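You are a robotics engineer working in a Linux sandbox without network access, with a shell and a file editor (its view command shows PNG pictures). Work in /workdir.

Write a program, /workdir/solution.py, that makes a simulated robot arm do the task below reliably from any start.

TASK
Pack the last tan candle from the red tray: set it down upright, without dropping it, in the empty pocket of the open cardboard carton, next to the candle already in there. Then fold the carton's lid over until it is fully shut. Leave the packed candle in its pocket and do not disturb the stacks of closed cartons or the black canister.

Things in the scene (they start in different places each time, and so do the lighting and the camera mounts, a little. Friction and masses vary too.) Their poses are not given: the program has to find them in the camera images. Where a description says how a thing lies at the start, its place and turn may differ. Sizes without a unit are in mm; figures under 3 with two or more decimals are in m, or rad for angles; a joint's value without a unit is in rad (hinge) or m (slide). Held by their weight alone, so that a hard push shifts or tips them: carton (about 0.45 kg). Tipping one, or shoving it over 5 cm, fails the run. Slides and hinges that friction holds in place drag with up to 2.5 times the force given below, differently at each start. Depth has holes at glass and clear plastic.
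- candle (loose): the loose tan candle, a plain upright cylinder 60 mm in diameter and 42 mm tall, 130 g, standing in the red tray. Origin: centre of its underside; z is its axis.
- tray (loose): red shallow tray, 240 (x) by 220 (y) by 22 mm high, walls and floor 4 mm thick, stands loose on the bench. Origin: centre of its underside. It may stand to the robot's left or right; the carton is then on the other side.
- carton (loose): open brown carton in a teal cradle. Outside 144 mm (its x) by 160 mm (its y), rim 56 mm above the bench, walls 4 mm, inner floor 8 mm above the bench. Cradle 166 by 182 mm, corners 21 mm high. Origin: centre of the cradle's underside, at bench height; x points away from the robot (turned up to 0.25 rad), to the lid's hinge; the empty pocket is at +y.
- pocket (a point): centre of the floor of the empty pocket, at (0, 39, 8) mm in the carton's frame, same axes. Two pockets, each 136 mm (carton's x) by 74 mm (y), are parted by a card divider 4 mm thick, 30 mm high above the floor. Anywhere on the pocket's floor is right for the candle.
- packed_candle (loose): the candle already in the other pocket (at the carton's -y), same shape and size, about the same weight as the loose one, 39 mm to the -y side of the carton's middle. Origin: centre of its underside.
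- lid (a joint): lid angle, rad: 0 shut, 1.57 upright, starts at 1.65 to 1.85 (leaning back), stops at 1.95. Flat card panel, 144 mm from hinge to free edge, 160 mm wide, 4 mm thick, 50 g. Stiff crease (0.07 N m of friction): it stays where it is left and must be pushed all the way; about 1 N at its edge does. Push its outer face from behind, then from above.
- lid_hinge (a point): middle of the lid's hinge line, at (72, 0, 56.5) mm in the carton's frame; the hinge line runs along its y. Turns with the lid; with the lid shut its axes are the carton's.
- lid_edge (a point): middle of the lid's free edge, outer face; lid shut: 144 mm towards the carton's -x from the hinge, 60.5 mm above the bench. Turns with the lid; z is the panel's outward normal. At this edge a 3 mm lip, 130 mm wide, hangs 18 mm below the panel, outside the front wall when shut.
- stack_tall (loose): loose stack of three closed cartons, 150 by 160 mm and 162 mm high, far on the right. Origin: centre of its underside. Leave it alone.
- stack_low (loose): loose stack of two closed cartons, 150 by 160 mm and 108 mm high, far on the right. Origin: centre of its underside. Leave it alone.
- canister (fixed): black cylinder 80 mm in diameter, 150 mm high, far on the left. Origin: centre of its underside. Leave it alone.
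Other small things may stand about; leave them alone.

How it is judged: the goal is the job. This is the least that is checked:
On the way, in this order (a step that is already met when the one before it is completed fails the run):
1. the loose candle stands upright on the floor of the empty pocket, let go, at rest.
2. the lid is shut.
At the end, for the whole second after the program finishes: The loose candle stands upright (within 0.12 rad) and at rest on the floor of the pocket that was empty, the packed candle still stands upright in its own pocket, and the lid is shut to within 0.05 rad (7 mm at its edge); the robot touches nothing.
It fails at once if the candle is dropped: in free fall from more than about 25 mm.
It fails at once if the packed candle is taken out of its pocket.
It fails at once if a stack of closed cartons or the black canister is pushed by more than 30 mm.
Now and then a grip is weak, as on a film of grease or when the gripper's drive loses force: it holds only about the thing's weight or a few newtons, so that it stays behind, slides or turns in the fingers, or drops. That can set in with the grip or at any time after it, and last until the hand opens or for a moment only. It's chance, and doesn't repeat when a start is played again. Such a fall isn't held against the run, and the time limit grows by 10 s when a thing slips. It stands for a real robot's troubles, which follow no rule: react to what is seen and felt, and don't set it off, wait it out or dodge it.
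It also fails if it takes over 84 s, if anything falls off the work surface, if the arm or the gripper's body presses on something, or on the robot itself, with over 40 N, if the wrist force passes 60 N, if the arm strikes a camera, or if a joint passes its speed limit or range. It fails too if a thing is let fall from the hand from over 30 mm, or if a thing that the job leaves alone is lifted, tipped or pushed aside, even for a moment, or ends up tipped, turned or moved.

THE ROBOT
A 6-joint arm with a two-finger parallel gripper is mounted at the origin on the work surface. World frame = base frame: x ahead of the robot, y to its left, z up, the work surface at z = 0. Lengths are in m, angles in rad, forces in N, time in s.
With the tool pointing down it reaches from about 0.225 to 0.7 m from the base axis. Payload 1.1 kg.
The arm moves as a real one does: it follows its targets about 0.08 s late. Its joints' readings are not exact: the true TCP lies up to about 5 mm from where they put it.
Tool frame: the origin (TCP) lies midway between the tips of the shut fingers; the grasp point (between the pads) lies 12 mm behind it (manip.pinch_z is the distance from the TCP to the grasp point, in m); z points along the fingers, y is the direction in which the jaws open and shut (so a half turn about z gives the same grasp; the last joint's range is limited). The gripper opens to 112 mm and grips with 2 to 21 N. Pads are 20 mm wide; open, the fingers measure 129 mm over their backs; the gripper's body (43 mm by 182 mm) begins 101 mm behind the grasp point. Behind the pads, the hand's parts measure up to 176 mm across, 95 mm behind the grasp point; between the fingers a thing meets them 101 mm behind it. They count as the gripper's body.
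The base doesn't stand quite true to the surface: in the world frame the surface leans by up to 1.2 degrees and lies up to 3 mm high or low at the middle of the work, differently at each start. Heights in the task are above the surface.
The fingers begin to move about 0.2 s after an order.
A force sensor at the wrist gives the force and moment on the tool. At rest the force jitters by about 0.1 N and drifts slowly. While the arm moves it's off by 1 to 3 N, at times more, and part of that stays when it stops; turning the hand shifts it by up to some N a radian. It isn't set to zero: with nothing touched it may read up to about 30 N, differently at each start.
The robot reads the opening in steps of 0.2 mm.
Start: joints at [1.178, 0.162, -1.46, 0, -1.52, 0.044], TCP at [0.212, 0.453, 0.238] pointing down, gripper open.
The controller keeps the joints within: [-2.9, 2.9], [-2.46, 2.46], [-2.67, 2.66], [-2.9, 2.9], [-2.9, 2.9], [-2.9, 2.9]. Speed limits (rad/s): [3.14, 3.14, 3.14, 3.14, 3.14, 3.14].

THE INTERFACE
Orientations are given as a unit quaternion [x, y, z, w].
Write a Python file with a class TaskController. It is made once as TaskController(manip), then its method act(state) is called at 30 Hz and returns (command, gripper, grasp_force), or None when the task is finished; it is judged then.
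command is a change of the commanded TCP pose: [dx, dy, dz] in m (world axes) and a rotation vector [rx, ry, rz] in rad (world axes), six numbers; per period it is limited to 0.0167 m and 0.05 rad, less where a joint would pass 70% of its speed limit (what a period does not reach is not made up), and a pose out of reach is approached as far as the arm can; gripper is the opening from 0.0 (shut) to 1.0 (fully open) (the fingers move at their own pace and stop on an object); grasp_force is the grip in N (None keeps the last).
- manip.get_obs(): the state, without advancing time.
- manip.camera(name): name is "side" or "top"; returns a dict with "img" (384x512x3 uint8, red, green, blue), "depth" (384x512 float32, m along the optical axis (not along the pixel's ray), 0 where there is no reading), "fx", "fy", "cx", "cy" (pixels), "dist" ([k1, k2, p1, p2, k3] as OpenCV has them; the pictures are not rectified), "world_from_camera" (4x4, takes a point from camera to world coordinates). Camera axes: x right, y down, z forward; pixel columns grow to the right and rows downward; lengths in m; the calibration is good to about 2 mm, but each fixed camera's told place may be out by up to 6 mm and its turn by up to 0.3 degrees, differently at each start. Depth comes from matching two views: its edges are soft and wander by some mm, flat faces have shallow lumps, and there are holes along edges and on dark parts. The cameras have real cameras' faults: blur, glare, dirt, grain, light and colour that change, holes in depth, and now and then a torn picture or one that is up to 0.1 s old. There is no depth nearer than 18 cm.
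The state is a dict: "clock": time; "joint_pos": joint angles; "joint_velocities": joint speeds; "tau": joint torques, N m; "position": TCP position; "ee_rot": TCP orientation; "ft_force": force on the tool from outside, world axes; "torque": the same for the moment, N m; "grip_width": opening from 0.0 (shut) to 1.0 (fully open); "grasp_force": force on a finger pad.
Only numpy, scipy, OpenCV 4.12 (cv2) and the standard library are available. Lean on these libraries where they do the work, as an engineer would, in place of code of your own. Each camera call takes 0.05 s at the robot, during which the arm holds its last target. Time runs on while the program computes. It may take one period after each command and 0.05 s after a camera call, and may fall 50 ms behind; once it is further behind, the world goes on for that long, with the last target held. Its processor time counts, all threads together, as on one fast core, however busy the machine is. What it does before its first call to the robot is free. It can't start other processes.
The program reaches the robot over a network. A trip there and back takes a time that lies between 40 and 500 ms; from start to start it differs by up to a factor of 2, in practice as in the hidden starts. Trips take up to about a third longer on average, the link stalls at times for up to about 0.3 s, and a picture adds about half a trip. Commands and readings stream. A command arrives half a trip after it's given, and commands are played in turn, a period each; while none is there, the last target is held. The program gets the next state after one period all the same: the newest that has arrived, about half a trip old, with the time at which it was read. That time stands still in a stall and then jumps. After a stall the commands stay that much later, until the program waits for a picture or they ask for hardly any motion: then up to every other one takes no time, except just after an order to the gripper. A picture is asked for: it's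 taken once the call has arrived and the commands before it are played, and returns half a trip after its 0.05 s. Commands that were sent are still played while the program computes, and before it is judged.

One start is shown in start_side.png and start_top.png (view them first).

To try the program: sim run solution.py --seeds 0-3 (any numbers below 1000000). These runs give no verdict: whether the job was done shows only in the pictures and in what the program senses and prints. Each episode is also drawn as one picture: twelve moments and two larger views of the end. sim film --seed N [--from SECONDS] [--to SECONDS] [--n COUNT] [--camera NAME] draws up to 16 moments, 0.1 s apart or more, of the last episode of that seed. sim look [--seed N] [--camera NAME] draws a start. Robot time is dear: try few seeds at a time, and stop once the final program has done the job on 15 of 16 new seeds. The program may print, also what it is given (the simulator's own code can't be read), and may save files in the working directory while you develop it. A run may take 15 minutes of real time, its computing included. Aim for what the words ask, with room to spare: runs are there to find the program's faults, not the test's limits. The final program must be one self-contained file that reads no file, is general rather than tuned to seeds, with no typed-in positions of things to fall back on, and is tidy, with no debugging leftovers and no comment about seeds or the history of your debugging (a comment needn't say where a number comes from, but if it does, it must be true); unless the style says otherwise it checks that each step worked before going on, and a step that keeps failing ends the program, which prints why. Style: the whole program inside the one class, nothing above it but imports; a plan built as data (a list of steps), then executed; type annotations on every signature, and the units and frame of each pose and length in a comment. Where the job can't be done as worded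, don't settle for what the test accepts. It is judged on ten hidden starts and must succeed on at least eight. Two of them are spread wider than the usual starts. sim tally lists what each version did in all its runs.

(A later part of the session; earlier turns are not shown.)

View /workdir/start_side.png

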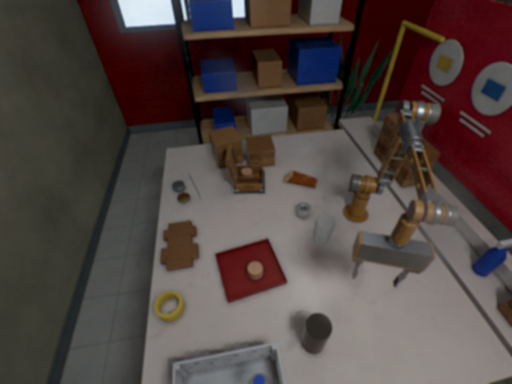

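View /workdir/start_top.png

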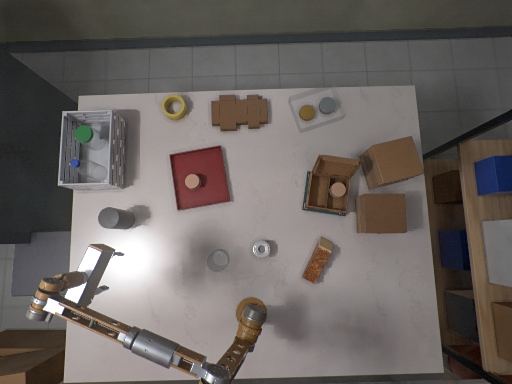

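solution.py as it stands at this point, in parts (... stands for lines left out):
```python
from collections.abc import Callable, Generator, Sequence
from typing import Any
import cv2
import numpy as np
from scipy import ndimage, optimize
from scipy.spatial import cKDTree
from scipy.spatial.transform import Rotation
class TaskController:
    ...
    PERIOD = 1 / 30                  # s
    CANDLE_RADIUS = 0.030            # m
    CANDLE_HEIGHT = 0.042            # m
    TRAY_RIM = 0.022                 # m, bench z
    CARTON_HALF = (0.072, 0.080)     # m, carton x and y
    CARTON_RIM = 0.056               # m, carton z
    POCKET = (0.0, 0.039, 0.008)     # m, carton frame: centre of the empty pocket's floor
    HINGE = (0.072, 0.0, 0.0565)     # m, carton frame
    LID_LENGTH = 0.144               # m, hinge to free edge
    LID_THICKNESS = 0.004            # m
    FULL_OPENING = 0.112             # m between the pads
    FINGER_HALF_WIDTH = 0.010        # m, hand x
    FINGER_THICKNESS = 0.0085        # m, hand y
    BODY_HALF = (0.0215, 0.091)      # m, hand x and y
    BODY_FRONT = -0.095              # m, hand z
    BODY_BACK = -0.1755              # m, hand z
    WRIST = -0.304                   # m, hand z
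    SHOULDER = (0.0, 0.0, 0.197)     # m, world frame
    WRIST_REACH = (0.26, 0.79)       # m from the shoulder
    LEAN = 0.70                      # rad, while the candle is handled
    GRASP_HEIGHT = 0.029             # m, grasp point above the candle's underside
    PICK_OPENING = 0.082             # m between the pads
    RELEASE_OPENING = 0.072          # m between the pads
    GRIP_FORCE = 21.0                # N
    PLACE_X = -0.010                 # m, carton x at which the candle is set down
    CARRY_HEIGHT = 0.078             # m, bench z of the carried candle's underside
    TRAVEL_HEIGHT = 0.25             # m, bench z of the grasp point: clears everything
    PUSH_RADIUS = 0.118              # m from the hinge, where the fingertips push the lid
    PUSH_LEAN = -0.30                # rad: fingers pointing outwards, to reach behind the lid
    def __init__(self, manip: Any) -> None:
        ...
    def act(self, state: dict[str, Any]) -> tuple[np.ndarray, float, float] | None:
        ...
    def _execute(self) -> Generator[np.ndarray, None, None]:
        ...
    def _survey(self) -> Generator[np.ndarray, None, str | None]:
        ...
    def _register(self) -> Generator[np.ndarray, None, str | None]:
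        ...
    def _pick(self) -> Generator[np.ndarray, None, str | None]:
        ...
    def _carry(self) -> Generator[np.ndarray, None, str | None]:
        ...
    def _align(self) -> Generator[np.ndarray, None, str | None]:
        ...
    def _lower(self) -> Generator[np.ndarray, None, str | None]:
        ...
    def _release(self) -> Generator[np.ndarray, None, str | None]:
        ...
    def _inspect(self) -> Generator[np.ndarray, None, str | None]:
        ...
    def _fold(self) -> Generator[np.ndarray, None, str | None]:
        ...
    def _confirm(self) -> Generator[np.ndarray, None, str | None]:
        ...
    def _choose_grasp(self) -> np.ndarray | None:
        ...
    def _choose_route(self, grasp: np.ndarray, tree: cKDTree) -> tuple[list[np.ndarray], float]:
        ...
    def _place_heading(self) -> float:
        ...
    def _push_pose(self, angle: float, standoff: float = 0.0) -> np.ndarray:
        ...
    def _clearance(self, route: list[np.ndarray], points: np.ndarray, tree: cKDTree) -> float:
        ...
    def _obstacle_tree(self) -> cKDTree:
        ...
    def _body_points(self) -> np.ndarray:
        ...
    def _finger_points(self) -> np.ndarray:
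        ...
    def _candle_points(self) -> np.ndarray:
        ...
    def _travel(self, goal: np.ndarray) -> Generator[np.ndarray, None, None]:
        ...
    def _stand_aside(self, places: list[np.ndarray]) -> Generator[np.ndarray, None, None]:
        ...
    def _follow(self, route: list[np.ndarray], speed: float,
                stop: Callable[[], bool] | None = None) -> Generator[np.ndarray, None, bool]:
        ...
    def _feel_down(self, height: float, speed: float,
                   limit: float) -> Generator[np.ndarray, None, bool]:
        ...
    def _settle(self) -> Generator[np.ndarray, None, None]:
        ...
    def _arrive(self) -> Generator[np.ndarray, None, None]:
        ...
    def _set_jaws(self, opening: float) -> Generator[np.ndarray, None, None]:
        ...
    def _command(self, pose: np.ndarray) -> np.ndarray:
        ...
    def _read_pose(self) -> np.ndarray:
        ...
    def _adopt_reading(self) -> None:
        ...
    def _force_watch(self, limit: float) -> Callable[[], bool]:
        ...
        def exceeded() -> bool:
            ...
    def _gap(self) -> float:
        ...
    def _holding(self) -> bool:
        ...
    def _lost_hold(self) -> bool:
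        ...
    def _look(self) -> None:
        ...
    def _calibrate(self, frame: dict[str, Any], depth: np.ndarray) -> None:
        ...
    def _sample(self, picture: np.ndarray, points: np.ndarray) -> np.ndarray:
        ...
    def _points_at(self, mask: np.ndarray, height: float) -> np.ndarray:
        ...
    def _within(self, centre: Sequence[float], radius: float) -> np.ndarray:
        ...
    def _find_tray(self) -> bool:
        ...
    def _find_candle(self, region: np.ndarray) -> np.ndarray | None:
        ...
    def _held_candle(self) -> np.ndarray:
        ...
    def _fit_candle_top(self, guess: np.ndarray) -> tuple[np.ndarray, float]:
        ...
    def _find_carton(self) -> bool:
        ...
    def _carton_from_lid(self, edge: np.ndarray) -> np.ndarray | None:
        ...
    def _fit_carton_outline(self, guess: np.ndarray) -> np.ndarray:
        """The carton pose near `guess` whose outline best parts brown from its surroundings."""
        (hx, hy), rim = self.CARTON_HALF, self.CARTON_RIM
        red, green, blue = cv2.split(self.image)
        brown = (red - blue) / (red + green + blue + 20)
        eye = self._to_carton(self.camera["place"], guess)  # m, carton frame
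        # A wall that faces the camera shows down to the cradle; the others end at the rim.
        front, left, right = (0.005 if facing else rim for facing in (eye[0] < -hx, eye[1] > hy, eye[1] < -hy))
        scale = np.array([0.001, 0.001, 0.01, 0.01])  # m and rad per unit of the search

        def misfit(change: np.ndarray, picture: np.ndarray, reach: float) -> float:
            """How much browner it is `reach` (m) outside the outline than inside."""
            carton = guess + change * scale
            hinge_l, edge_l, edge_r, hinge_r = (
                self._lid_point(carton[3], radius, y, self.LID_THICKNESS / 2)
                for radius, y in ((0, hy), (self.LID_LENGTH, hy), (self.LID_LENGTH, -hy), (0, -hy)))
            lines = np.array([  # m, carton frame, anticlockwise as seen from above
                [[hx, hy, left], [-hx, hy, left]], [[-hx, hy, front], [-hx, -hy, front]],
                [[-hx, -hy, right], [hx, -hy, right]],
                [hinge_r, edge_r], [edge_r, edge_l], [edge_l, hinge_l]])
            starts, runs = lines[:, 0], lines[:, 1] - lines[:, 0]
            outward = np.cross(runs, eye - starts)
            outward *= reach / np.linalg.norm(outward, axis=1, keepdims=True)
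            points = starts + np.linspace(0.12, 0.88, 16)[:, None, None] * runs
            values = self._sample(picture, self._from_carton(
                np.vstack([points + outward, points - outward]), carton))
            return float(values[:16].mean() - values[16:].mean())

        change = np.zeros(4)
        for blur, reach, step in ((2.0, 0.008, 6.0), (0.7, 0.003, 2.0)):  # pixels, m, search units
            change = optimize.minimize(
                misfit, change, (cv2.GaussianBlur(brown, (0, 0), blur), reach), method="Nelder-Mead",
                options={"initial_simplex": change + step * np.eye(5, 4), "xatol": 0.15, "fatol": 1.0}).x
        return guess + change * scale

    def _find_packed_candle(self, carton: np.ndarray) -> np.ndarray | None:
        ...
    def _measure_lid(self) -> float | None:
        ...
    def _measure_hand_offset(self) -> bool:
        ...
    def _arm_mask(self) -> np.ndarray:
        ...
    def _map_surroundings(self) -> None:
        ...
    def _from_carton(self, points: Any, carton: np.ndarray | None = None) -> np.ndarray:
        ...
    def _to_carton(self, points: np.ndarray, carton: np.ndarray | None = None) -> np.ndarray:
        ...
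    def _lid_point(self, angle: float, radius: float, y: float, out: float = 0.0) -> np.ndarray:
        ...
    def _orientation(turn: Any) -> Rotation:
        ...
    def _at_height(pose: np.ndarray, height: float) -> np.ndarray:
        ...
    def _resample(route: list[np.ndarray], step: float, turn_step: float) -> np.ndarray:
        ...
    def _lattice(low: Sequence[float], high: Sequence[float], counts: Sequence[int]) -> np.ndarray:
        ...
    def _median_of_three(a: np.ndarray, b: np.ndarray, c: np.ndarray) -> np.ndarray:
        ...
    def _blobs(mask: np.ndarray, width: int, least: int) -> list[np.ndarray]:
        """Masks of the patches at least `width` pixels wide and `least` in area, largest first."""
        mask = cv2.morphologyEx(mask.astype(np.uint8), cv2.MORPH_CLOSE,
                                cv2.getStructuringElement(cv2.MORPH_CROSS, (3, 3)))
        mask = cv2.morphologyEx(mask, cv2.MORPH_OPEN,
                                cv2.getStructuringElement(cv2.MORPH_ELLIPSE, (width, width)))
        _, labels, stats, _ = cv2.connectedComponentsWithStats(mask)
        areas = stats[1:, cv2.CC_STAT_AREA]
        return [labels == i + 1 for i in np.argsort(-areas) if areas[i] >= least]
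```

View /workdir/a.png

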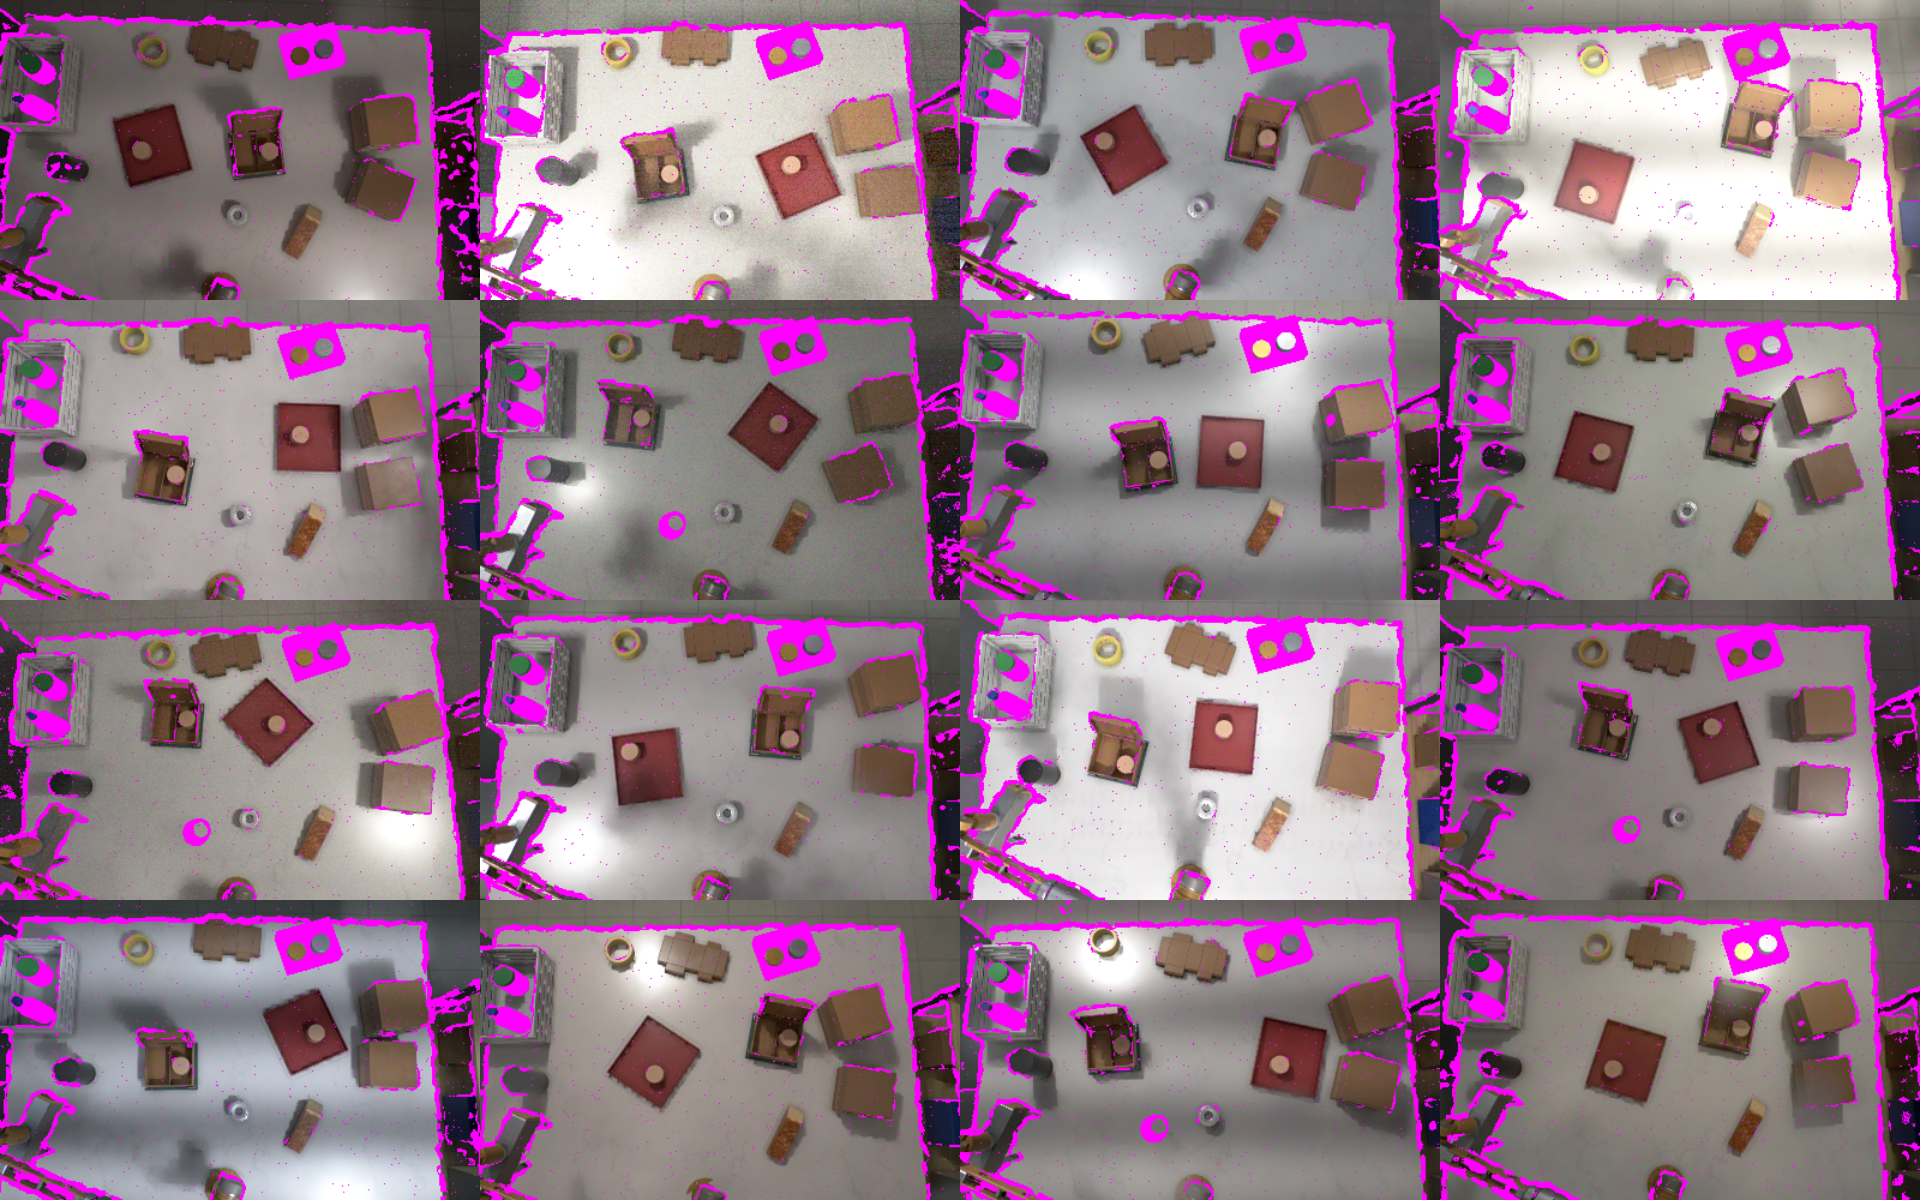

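```bash
cd /workdir; python3 - <<'E'
s=open('solution.py').read()
a=s.index("        mask = cv2.morphologyEx(mask.astype")
s=s[:a]+'''        solid = cv2.morphologyEx(mask.astype(np.uint8), cv2.MORPH_CLOSE, np.ones((3, 3)))
        solid = cv2.morphologyEx(solid, cv2.MORPH_OPEN,
                                 cv2.getStructuringElement(cv2.MORPH_ELLIPSE, (width, width)))
        labels = cv2.connectedComponents(solid)[1] * mask
        areas = np.bincount(labels.ravel())[1:]
        return [labels == i + 1 for i in np.argsort(-areas) if areas[i] >= least]
'''
open('solution.py','w').write(s)
E
OMP_NUM_THREADS=1 OPENBLAS_NUM_THREADS=1 python3 off.py
```

View /workdir/a.png

```text
0 [0.5   0.301 0.046] [ 0.451 -0.205 -0.228  1.788] pk [ 17.6 -34.9  50. ] sc 0.97 0.96 hd -0.0 4 0.107 1.50 t 0.10 0.01
1 [ 0.571 -0.253  0.045] [0.456 0.103 0.24  1.712] pk [-26.2 -35.4  49.4] sc 0.96 0.95 hd -0.03 5 0.107 1.47 t 0.10 0.02
2 [0.436 0.257 0.044] [ 0.556 -0.236 -0.176  1.794] pk [  4.1 -34.6  49.6] sc 0.97 0.98 hd -0.06 4 0.107 1.50 t 0.08 0.01
3 [ 0.435 -0.305  0.045] [0.506 0.128 0.065 1.837] pk [-11.3 -37.5  48.2] sc 0.97 0.98 hd -0.05 4 0.107 1.47 t 0.09 0.01
4 [0.615 0.235 0.045] [ 0.486 -0.268 -0.236  1.862] pk [  3.  -40.8  51.4] sc 0.97 0.98 hd 0.43 4 0.107 1.50 t 0.10 0.01
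5 [ 0.47  -0.111  0.046] [ 0.369  0.245 -0.092  1.762] pk [ 18.7 -38.6  49.3] sc 0.95 0.98 hd 0.09 5 0.107 1.47 t 0.09 0.01
6 [0.673 0.124 0.047] [ 0.443 -0.263 -0.093  1.712] pk [-14.2 -43.3  50.9] sc 0.96 0.97 hd 0.3 4 0.107 1.50 t 0.10 0.01
7 [ 0.457 -0.193  0.045] [ 0.541  0.145 -0.145  1.698] pk [  2.5 -36.   47.3] sc 0.98 0.97 hd -0.03 4 0.107 1.16 t 0.11 0.01
8 [0.463 0.277 0.046] [ 0.472 -0.11   0.111  1.743] pk [ -6.6 -44.   51.5] sc 0.97 0.96 hd 0.06 4 0.107 1.50 t 0.09 0.01
9 [ 0.428 -0.281  0.044] [0.405 0.169 0.15  1.802] pk [ -4.1 -37.7  49.8] sc 0.96 0.97 hd -0.1 4 0.107 1.47 t 0.09 0.01
10 [0.474 0.279 0.044] [ 0.485 -0.241 -0.18   1.83 ] pk [ 19.2 -36.5  47.7] sc 0.97 0.96 hd -0.06 4 0.107 1.50 t 0.09 0.01
11 [0.32  0.289 0.043] [ 0.545 -0.271 -0.241  1.759] pk [  4.5 -39.7  49.4] sc 0.97 0.97 hd 0.0 4 0.107 1.50 t 0.09 0.01
12 [ 0.528 -0.249  0.044] [ 0.379  0.213 -0.151  1.857] pk [ 16.4 -40.1  46.1] sc 0.97 0.98 hd -0.06 5 0.107 1.47 t 0.09 0.02
13 [ 0.561 -0.236  0.045] [ 0.57   0.279 -0.103  1.69 ] pk [ 18.6 -40.   47.6] sc 0.97 0.97 hd -0.07 5 0.107 1.47 t 0.10 0.02
14 [ 0.453 -0.17   0.043] [0.401 0.134 0.169 1.812] pk [  6.2 -38.9  49.2] sc 0.97 0.98 hd -0.1 5 0.107 1.47 t 0.09 0.01
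15 [0.448 0.246 0.045] [ 0.512 -0.213 -0.243  1.707] pk [ 20.6 -38.7  48.8] sc 0.97 0.98 hd -0.03 4 0.107 1.50 t 0.09 0.01
16 [ 0.574 -0.157  0.046] [ 0.591  0.196 -0.055  1.703] pk [ 12.6 -40.4  46.9] sc 0.98 0.98 hd 0.02 5 0.107 1.47 t 0.09 0.01
17 [0.449 0.289 0.042] [ 0.522 -0.213 -0.068  1.785] pk [-20.5 -38.9  49.6] sc 0.97 0.97 hd 0.07 4 0.107 1.50 t 0.09 0.01
18 [ 0.528 -0.102  0.044] [ 0.421  0.265 -0.167  1.793] pk [-17.1 -37.1  47.9] sc 0.95 0.93 hd 0.01 5 0.107 1.47 t 0.09 0.02
19 [ 0.566 -0.153  0.045] [ 0.552  0.209 -0.193  1.748] pk [ 16.5 -38.6  50.4] sc 0.97 0.98 hd -0.04 5 0.107 1.47 t 0.09 0.01
20 [ 0.519 -0.32   0.045] [0.407 0.178 0.014 1.666] pk [ -2.  -39.8  49.8] sc 0.97 0.97 hd 0.06 5 0.107 1.47 t 0.10 0.02
21 [0.412 0.168 0.044] [ 0.527 -0.244 -0.217  1.706] pk [  8.9 -40.8  48.6] sc 0.98 0.94 hd 0.03 4 0.107 1.50 t 0.08 0.01
22 [ 0.417 -0.287  0.045] [0.482 0.268 0.078 1.531] pk [  2.9 -33.8  47.8] sc 0.97 0.96 hd -0.05 4 0.160 1.29 t 0.08 0.03
23 [0.386 0.184 0.046] [ 0.533 -0.207 -0.208  1.883] pk [  9.  -42.2  51.1] sc 0.97 0.99 hd 0.08 4 0.107 1.50 t 0.08 0.01
0.3342020602304556 2.6089674346284863
```

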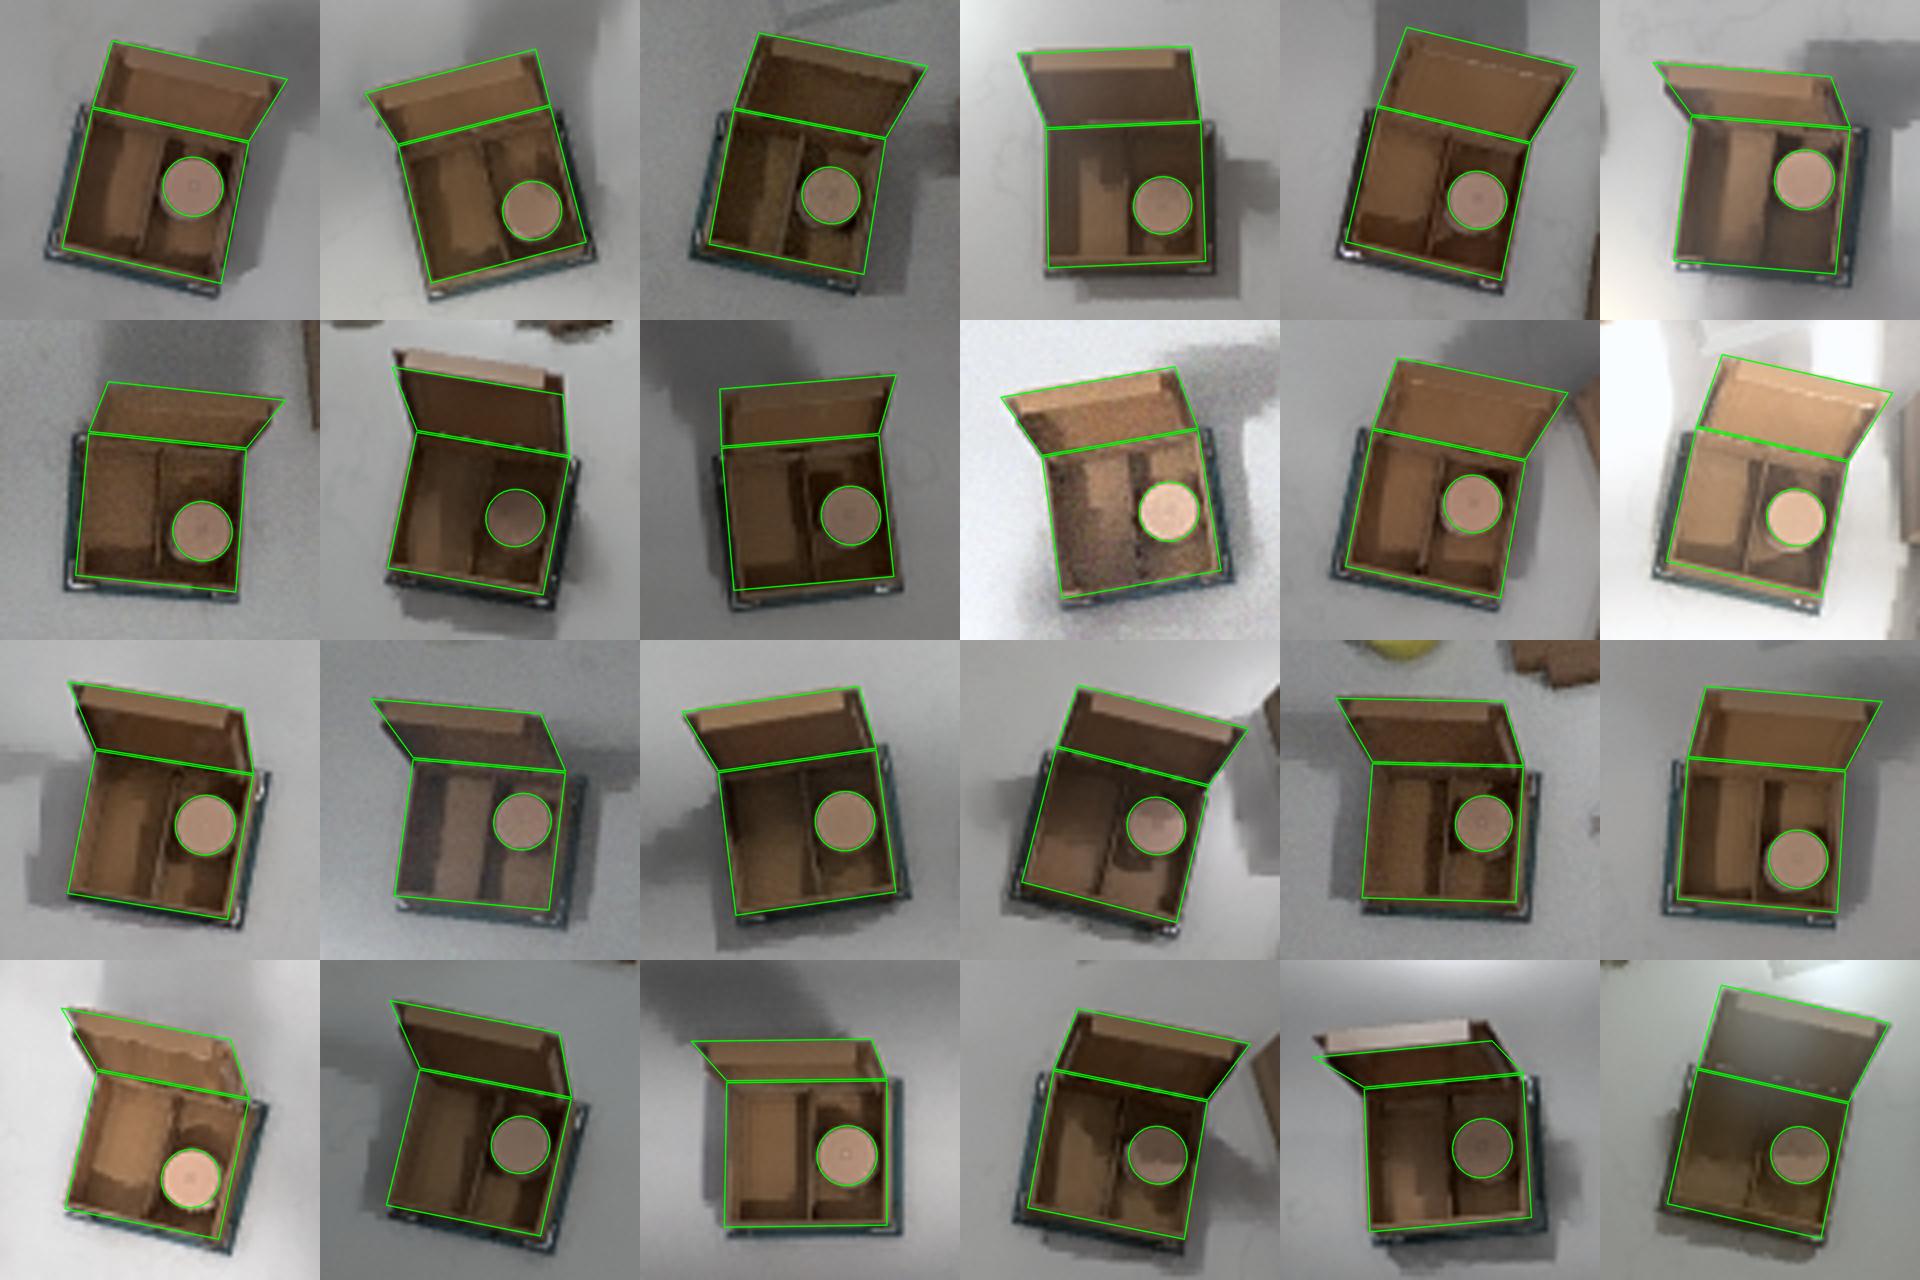

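```bash
cd /workdir; python3 - <<'E'
s=open('solution.py').read()
s=s.replace('''        scale = np.array([0.001, 0.001, 0.01, 0.01])  # m and rad per unit of the search
''','''        scale = np.array([0.001, 0.001, 0.01, 0.01])  # m and rad per unit of the search
        # m, bench frame: depth puts the lid here, which holds the fit when glare hides its edge.
        anchor = self._from_carton(self._lid_point(guess[3], 0.07, 0.0), guess)
''')
s=s.replace('''            return float(values[:16].mean() - values[16:].mean())
''','''            stray = (self._to_carton(anchor, carton) - self._lid_point(carton[3], 0.07, 0.0))[0]  # m
            return float(values[:16].mean() - values[16:].mean()) + (stray / 0.03) ** 2
''')
open('solution.py','w').write(s)
s=open('off.py').read()
s=s.replace("'pk',","'lid %.3f'%t._measure_lid(),'pk',")
open('off.py','w').write(s)
E
OMP_NUM_THREADS=1 OPENBLAS_NUM_THREADS=1 python3 off.py | cut -c1-100
cat > devtail.py <<'E'

import pickle
_B=TaskController
class TaskController(_B):
    def __init__(s,m):
        super().__init__(m); s.L=[]; s.V=[]; s.cur=''; np.set_printoptions(precision=1,suppress=True,linewidth=200)
        for st in s.plan: st['do']=s.wrap(st['name'],st['do'])
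    def wrap(s,n,f):
        def g():
            s.cur=n
            r=yield from f()
            c=None if s.candle is None else s._to_carton(s.candle)*1e3
            print(f"{s.state['clock']:.1f} {n} hand",s._to_carton(s._read_pose()[:3])*1e3,'cand',c,'off',s.hand_offset*1e3,'gap %.1f F %.1f'%(s._gap()*1e3,s.state['grasp_force']),s.carton*1e3 if n in('survey','inspect','confirm') else '')
            return r
        return g
    def _look(s):
        super()._look(); s.V.append((s.cur,s.state,s.image.astype('f2'),s.cloud.copy(),s.pose.copy(),s.hand_offset.copy()))
    def act(s,st):
        o=super().act(st); s.L.append((s.cur,st,s.pose.copy(),s.sent_position.copy()))
        if o is None:
            k='%d_%d'%tuple(abs(s.camera['place'][:2])*1e4); print('KEY',k)
            pickle.dump(dict(L=s.L,V=s.V,d={k:v for k,v in s.__dict__.items() if k not in('manip','plan','commands','L','V')}),open(f'data/r{k}.pkl','wb'))
        return o
E
cat > dev.sh <<'E'
cat solution.py devtail.py $2 > dev.py; sim run dev.py --seeds $1 > out.txt; awk '/^seed .*:/{s=$2+0} /KEY/{system("mv data/r"$2".pkl data/run"s".pkl")}' out.txt; grep -v KEY out.txt
E
time sh dev.sh 0-1
```

```text
0 [0.5   0.301 0.046] [ 0.45  -0.205 -0.228  1.789] lid 1.753 pk [ 18.3 -34.9  50. ] sc 0.97 0.96 hd
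1 [ 0.571 -0.253  0.045] [0.452 0.102 0.238 1.739] lid 1.696 pk [-21.9 -35.4  49.4] sc 0.96 0.95 hd 
2 [0.436 0.257 0.044] [ 0.556 -0.235 -0.173  1.782] lid 1.771 pk [  4.5 -34.6  49.6] sc 0.97 0.98 hd
3 [ 0.435 -0.305  0.045] [0.506 0.128 0.062 1.838] lid 1.820 pk [-11.5 -37.6  48.2] sc 0.97 0.98 hd 
4 [0.615 0.235 0.045] [ 0.486 -0.268 -0.237  1.862] lid 1.828 pk [  3.  -40.9  51.4] sc 0.97 0.98 hd
5 [ 0.47  -0.111  0.046] [ 0.368  0.245 -0.093  1.762] lid 1.723 pk [ 19.9 -38.4  49.3] sc 0.95 0.98
6 [0.673 0.124 0.047] [ 0.442 -0.263 -0.085  1.712] lid 1.665 pk [-13.5 -42.4  50.9] sc 0.96 0.97 hd
7 [ 0.457 -0.193  0.045] [ 0.543  0.145 -0.112  1.847] lid 1.853 pk [ -0.4 -36.4  47.3] sc 0.98 0.97
8 [0.463 0.277 0.046] [ 0.467 -0.11   0.119  1.763] lid 1.748 pk [ -2.1 -43.9  51.5] sc 0.97 0.96 hd
9 [ 0.428 -0.281  0.044] [0.405 0.169 0.147 1.801] lid 1.770 pk [ -4.1 -37.6  49.8] sc 0.96 0.97 hd 
10 [0.474 0.279 0.044] [ 0.486 -0.24  -0.179  1.826] lid 1.822 pk [ 19.  -37.6  47.7] sc 0.97 0.96 h
11 [0.32  0.289 0.043] [ 0.545 -0.271 -0.241  1.755] lid 1.736 pk [  4.4 -39.7  49.4] sc 0.97 0.97 h
12 [ 0.528 -0.249  0.044] [ 0.38   0.213 -0.148  1.855] lid 1.850 pk [ 15.5 -40.2  46.1] sc 0.97 0.9
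13 [ 0.561 -0.236  0.045] [ 0.568  0.278 -0.1    1.693] lid 1.642 pk [ 20.4 -39.4  47.6] sc 0.97 0.9
14 [ 0.453 -0.17   0.043] [0.4   0.134 0.168 1.806] lid 1.763 pk [  6.6 -38.9  49.2] sc 0.97 0.98 hd
15 [0.448 0.246 0.045] [ 0.512 -0.213 -0.24   1.708] lid 1.700 pk [ 20.1 -38.7  48.8] sc 0.97 0.98 h
16 [ 0.574 -0.157  0.046] [ 0.591  0.196 -0.05   1.701] lid 1.679 pk [ 12.1 -40.   46.9] sc 0.98 0.9
17 [0.449 0.289 0.042] [ 0.522 -0.213 -0.063  1.774] lid 1.761 pk [-20.  -38.5  49.6] sc 0.97 0.97 h
18 [ 0.528 -0.102  0.044] [ 0.421  0.265 -0.167  1.79 ] lid 1.753 pk [-17.7 -37.4  47.9] sc 0.95 0.9
19 [ 0.566 -0.153  0.045] [ 0.552  0.209 -0.194  1.74 ] lid 1.722 pk [ 16.5 -37.4  50.3] sc 0.97 0.9
20 [ 0.519 -0.32   0.045] [0.407 0.178 0.009 1.589] lid 1.573 pk [ -1.6 -39.2  49.8] sc 0.97 0.97 hd
21 [0.412 0.168 0.044] [ 0.527 -0.244 -0.217  1.707] lid 1.686 pk [  8.8 -40.7  48.6] sc 0.98 0.94 h
22 [ 0.417 -0.287  0.045] [0.495 0.27  0.093 1.445] lid 1.513 pk [-10.7 -34.5  47.8] sc 0.97 0.96 hd
23 [0.386 0.184 0.046] [ 0.535 -0.207 -0.217  1.915] lid 1.880 pk [  7.3 -42.   51.1] sc 0.97 0.99 h
0.3907711445037772 2.4035604330434195
seed 0: ran (35.03 s, 0.23 s of it while the program computed)
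  peaks (forces smoothed over 0.04 s; joint_speed as a share of its limit): {'wrist_N': 10.02, 'joint_speed': 0.23}
  printed:
    0.4 survey hand [-382.4  592.4  244.2] cand [-64.3 504.4  46.6] off [0. 0. 0.] gap 112.1 F 0.0 [ 450.  -205.  -225.2 1783.7]
    3.1 register hand [-62.8 511.1 248.4] cand [-64.3 504.4  46.6] off [-2.6 -5.8  1.7] gap 82.0 F 0.0 
    7.8 pick hand [-64.7 504.2  33.2] cand [-64.3 504.4  46.6] off [-2.6 -5.8  1.7] gap 59.6 F 21.0 
    11.6 carry hand [-10.   40.3 106.8] cand [-64.3 504.4  46.6] off [-2.6 -5.8  1.7] gap 59.6 F 21.0 
    14.4 align hand [ -8.7  36.6 106.4] cand [ -9.1  38.6 116.6] off [-1.6 -4.2  2.1] gap 59.6 F 21.0 
    18.2 lower hand [-8.2 36.3 37.8] cand [ -9.1  38.6 116.6] off [-1.6 -4.2  2.1] gap 59.6 F 21.0 
    18.9 release hand [-9.4 37.  36.3] cand [ -9.1  38.6 116.6] off [-1.6 -4.2  2.1] gap 72.1 F 0.0 
    21.8 inspect hand [-61.9 253.1 250. ] cand [-10.5  39.5  50.2] off [-1.6 -4.2  2.1] gap 72.1 F 0.0 [ 450.4 -205.6 -225.2 1779.6]
    30.8 fold hand [-36.1  -0.4  76.4] cand [-10.5  39.5  50.2] off [-1.6 -4.2  2.1] gap 0.4 F 3.3 
    33.6 confirm hand [-61.9 253.  250. ] cand [-10.5  39.5  50.2] off [-1.6 -4.2  2.1] gap 0.4 F 0.0 [ 450.4 -205.6 -225.2    3.2]
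    Done: the candle is packed and the lid is shut.
seed 1: ran (37.15 s, 0.15 s of it while the program computed)
  peaks (forces smoothed over 0.04 s; joint_speed as a share of its limit): {'wrist_N': 7.84, 'joint_speed': 0.21}
  printed:
    0.4 survey hand [-159.1  398.7  242.5] cand [  32.7 -373.6   45.9] off [0. 0. 0.] gap 112.1 F 0.0 [ 452.2  102.6  233.7 1739.7]
    5.5 register hand [  27.3 -357.6  248.2] cand [  32.7 -373.6   45.9] off [  9.4 -13.5   1.5] gap 82.0 F 0.0 
    9.4 pick hand [  32.7 -373.6   32.9] cand [  32.7 -373.6   45.9] off [  9.4 -13.5   1.5] gap 59.8 F 21.0 
    13.8 carry hand [-10.3  39.3 106.9] cand [  32.7 -373.6   45.9] off [  9.4 -13.5   1.5] gap 59.8 F 21.0 
    16.3 align hand [-11.7  41.3 109. ] cand [-10.   39.9 121.3] off [ 10.4 -10.7  -0.6] gap 59.8 F 21.0 
    20.1 lower hand [-11.2  41.1  36. ] cand [-10.   39.9 121.3] off [ 10.4 -10.7  -0.6] gap 59.8 F 21.0 
    20.9 release hand [-12.4  41.6  34.9] cand [-10.   39.9 121.3] off [ 10.4 -10.7  -0.6] gap 72.1 F 0.0 
    23.7 inspect hand [-75.5 237.4 250.2] cand [-10.2  40.7  48.6] off [ 10.4 -10.7  -0.6] gap 72.1 F 0.0 [ 451.7  101.7  240.1 1744.4]
    33.1 fold hand [-35.7  -2.4  76. ] cand [-10.2  40.7  48.6] off [ 10.4 -10.7  -0.6] gap 0.4 F 3.1 
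    35.8 confirm hand [-75.2 234.6 249.9] cand [-10.2  40.7  48.6] off [ 10.4 -10.7  -0.6] gap 0.4 F 0.0 [451.7 101.7 240.1 -18.9]
    Done: the candle is packed and the lid is shut.
seed 0 drawn, picture: /workdir/pics/film_27_0.png
seed 1 drawn, picture: /workdir/pics/film_27_1.png
2 run

real	0m38.990s
user	0m0.053s
sys	0m0.000s
```

View /workdir/pics/film_27_1.png

View /workdir/a.png

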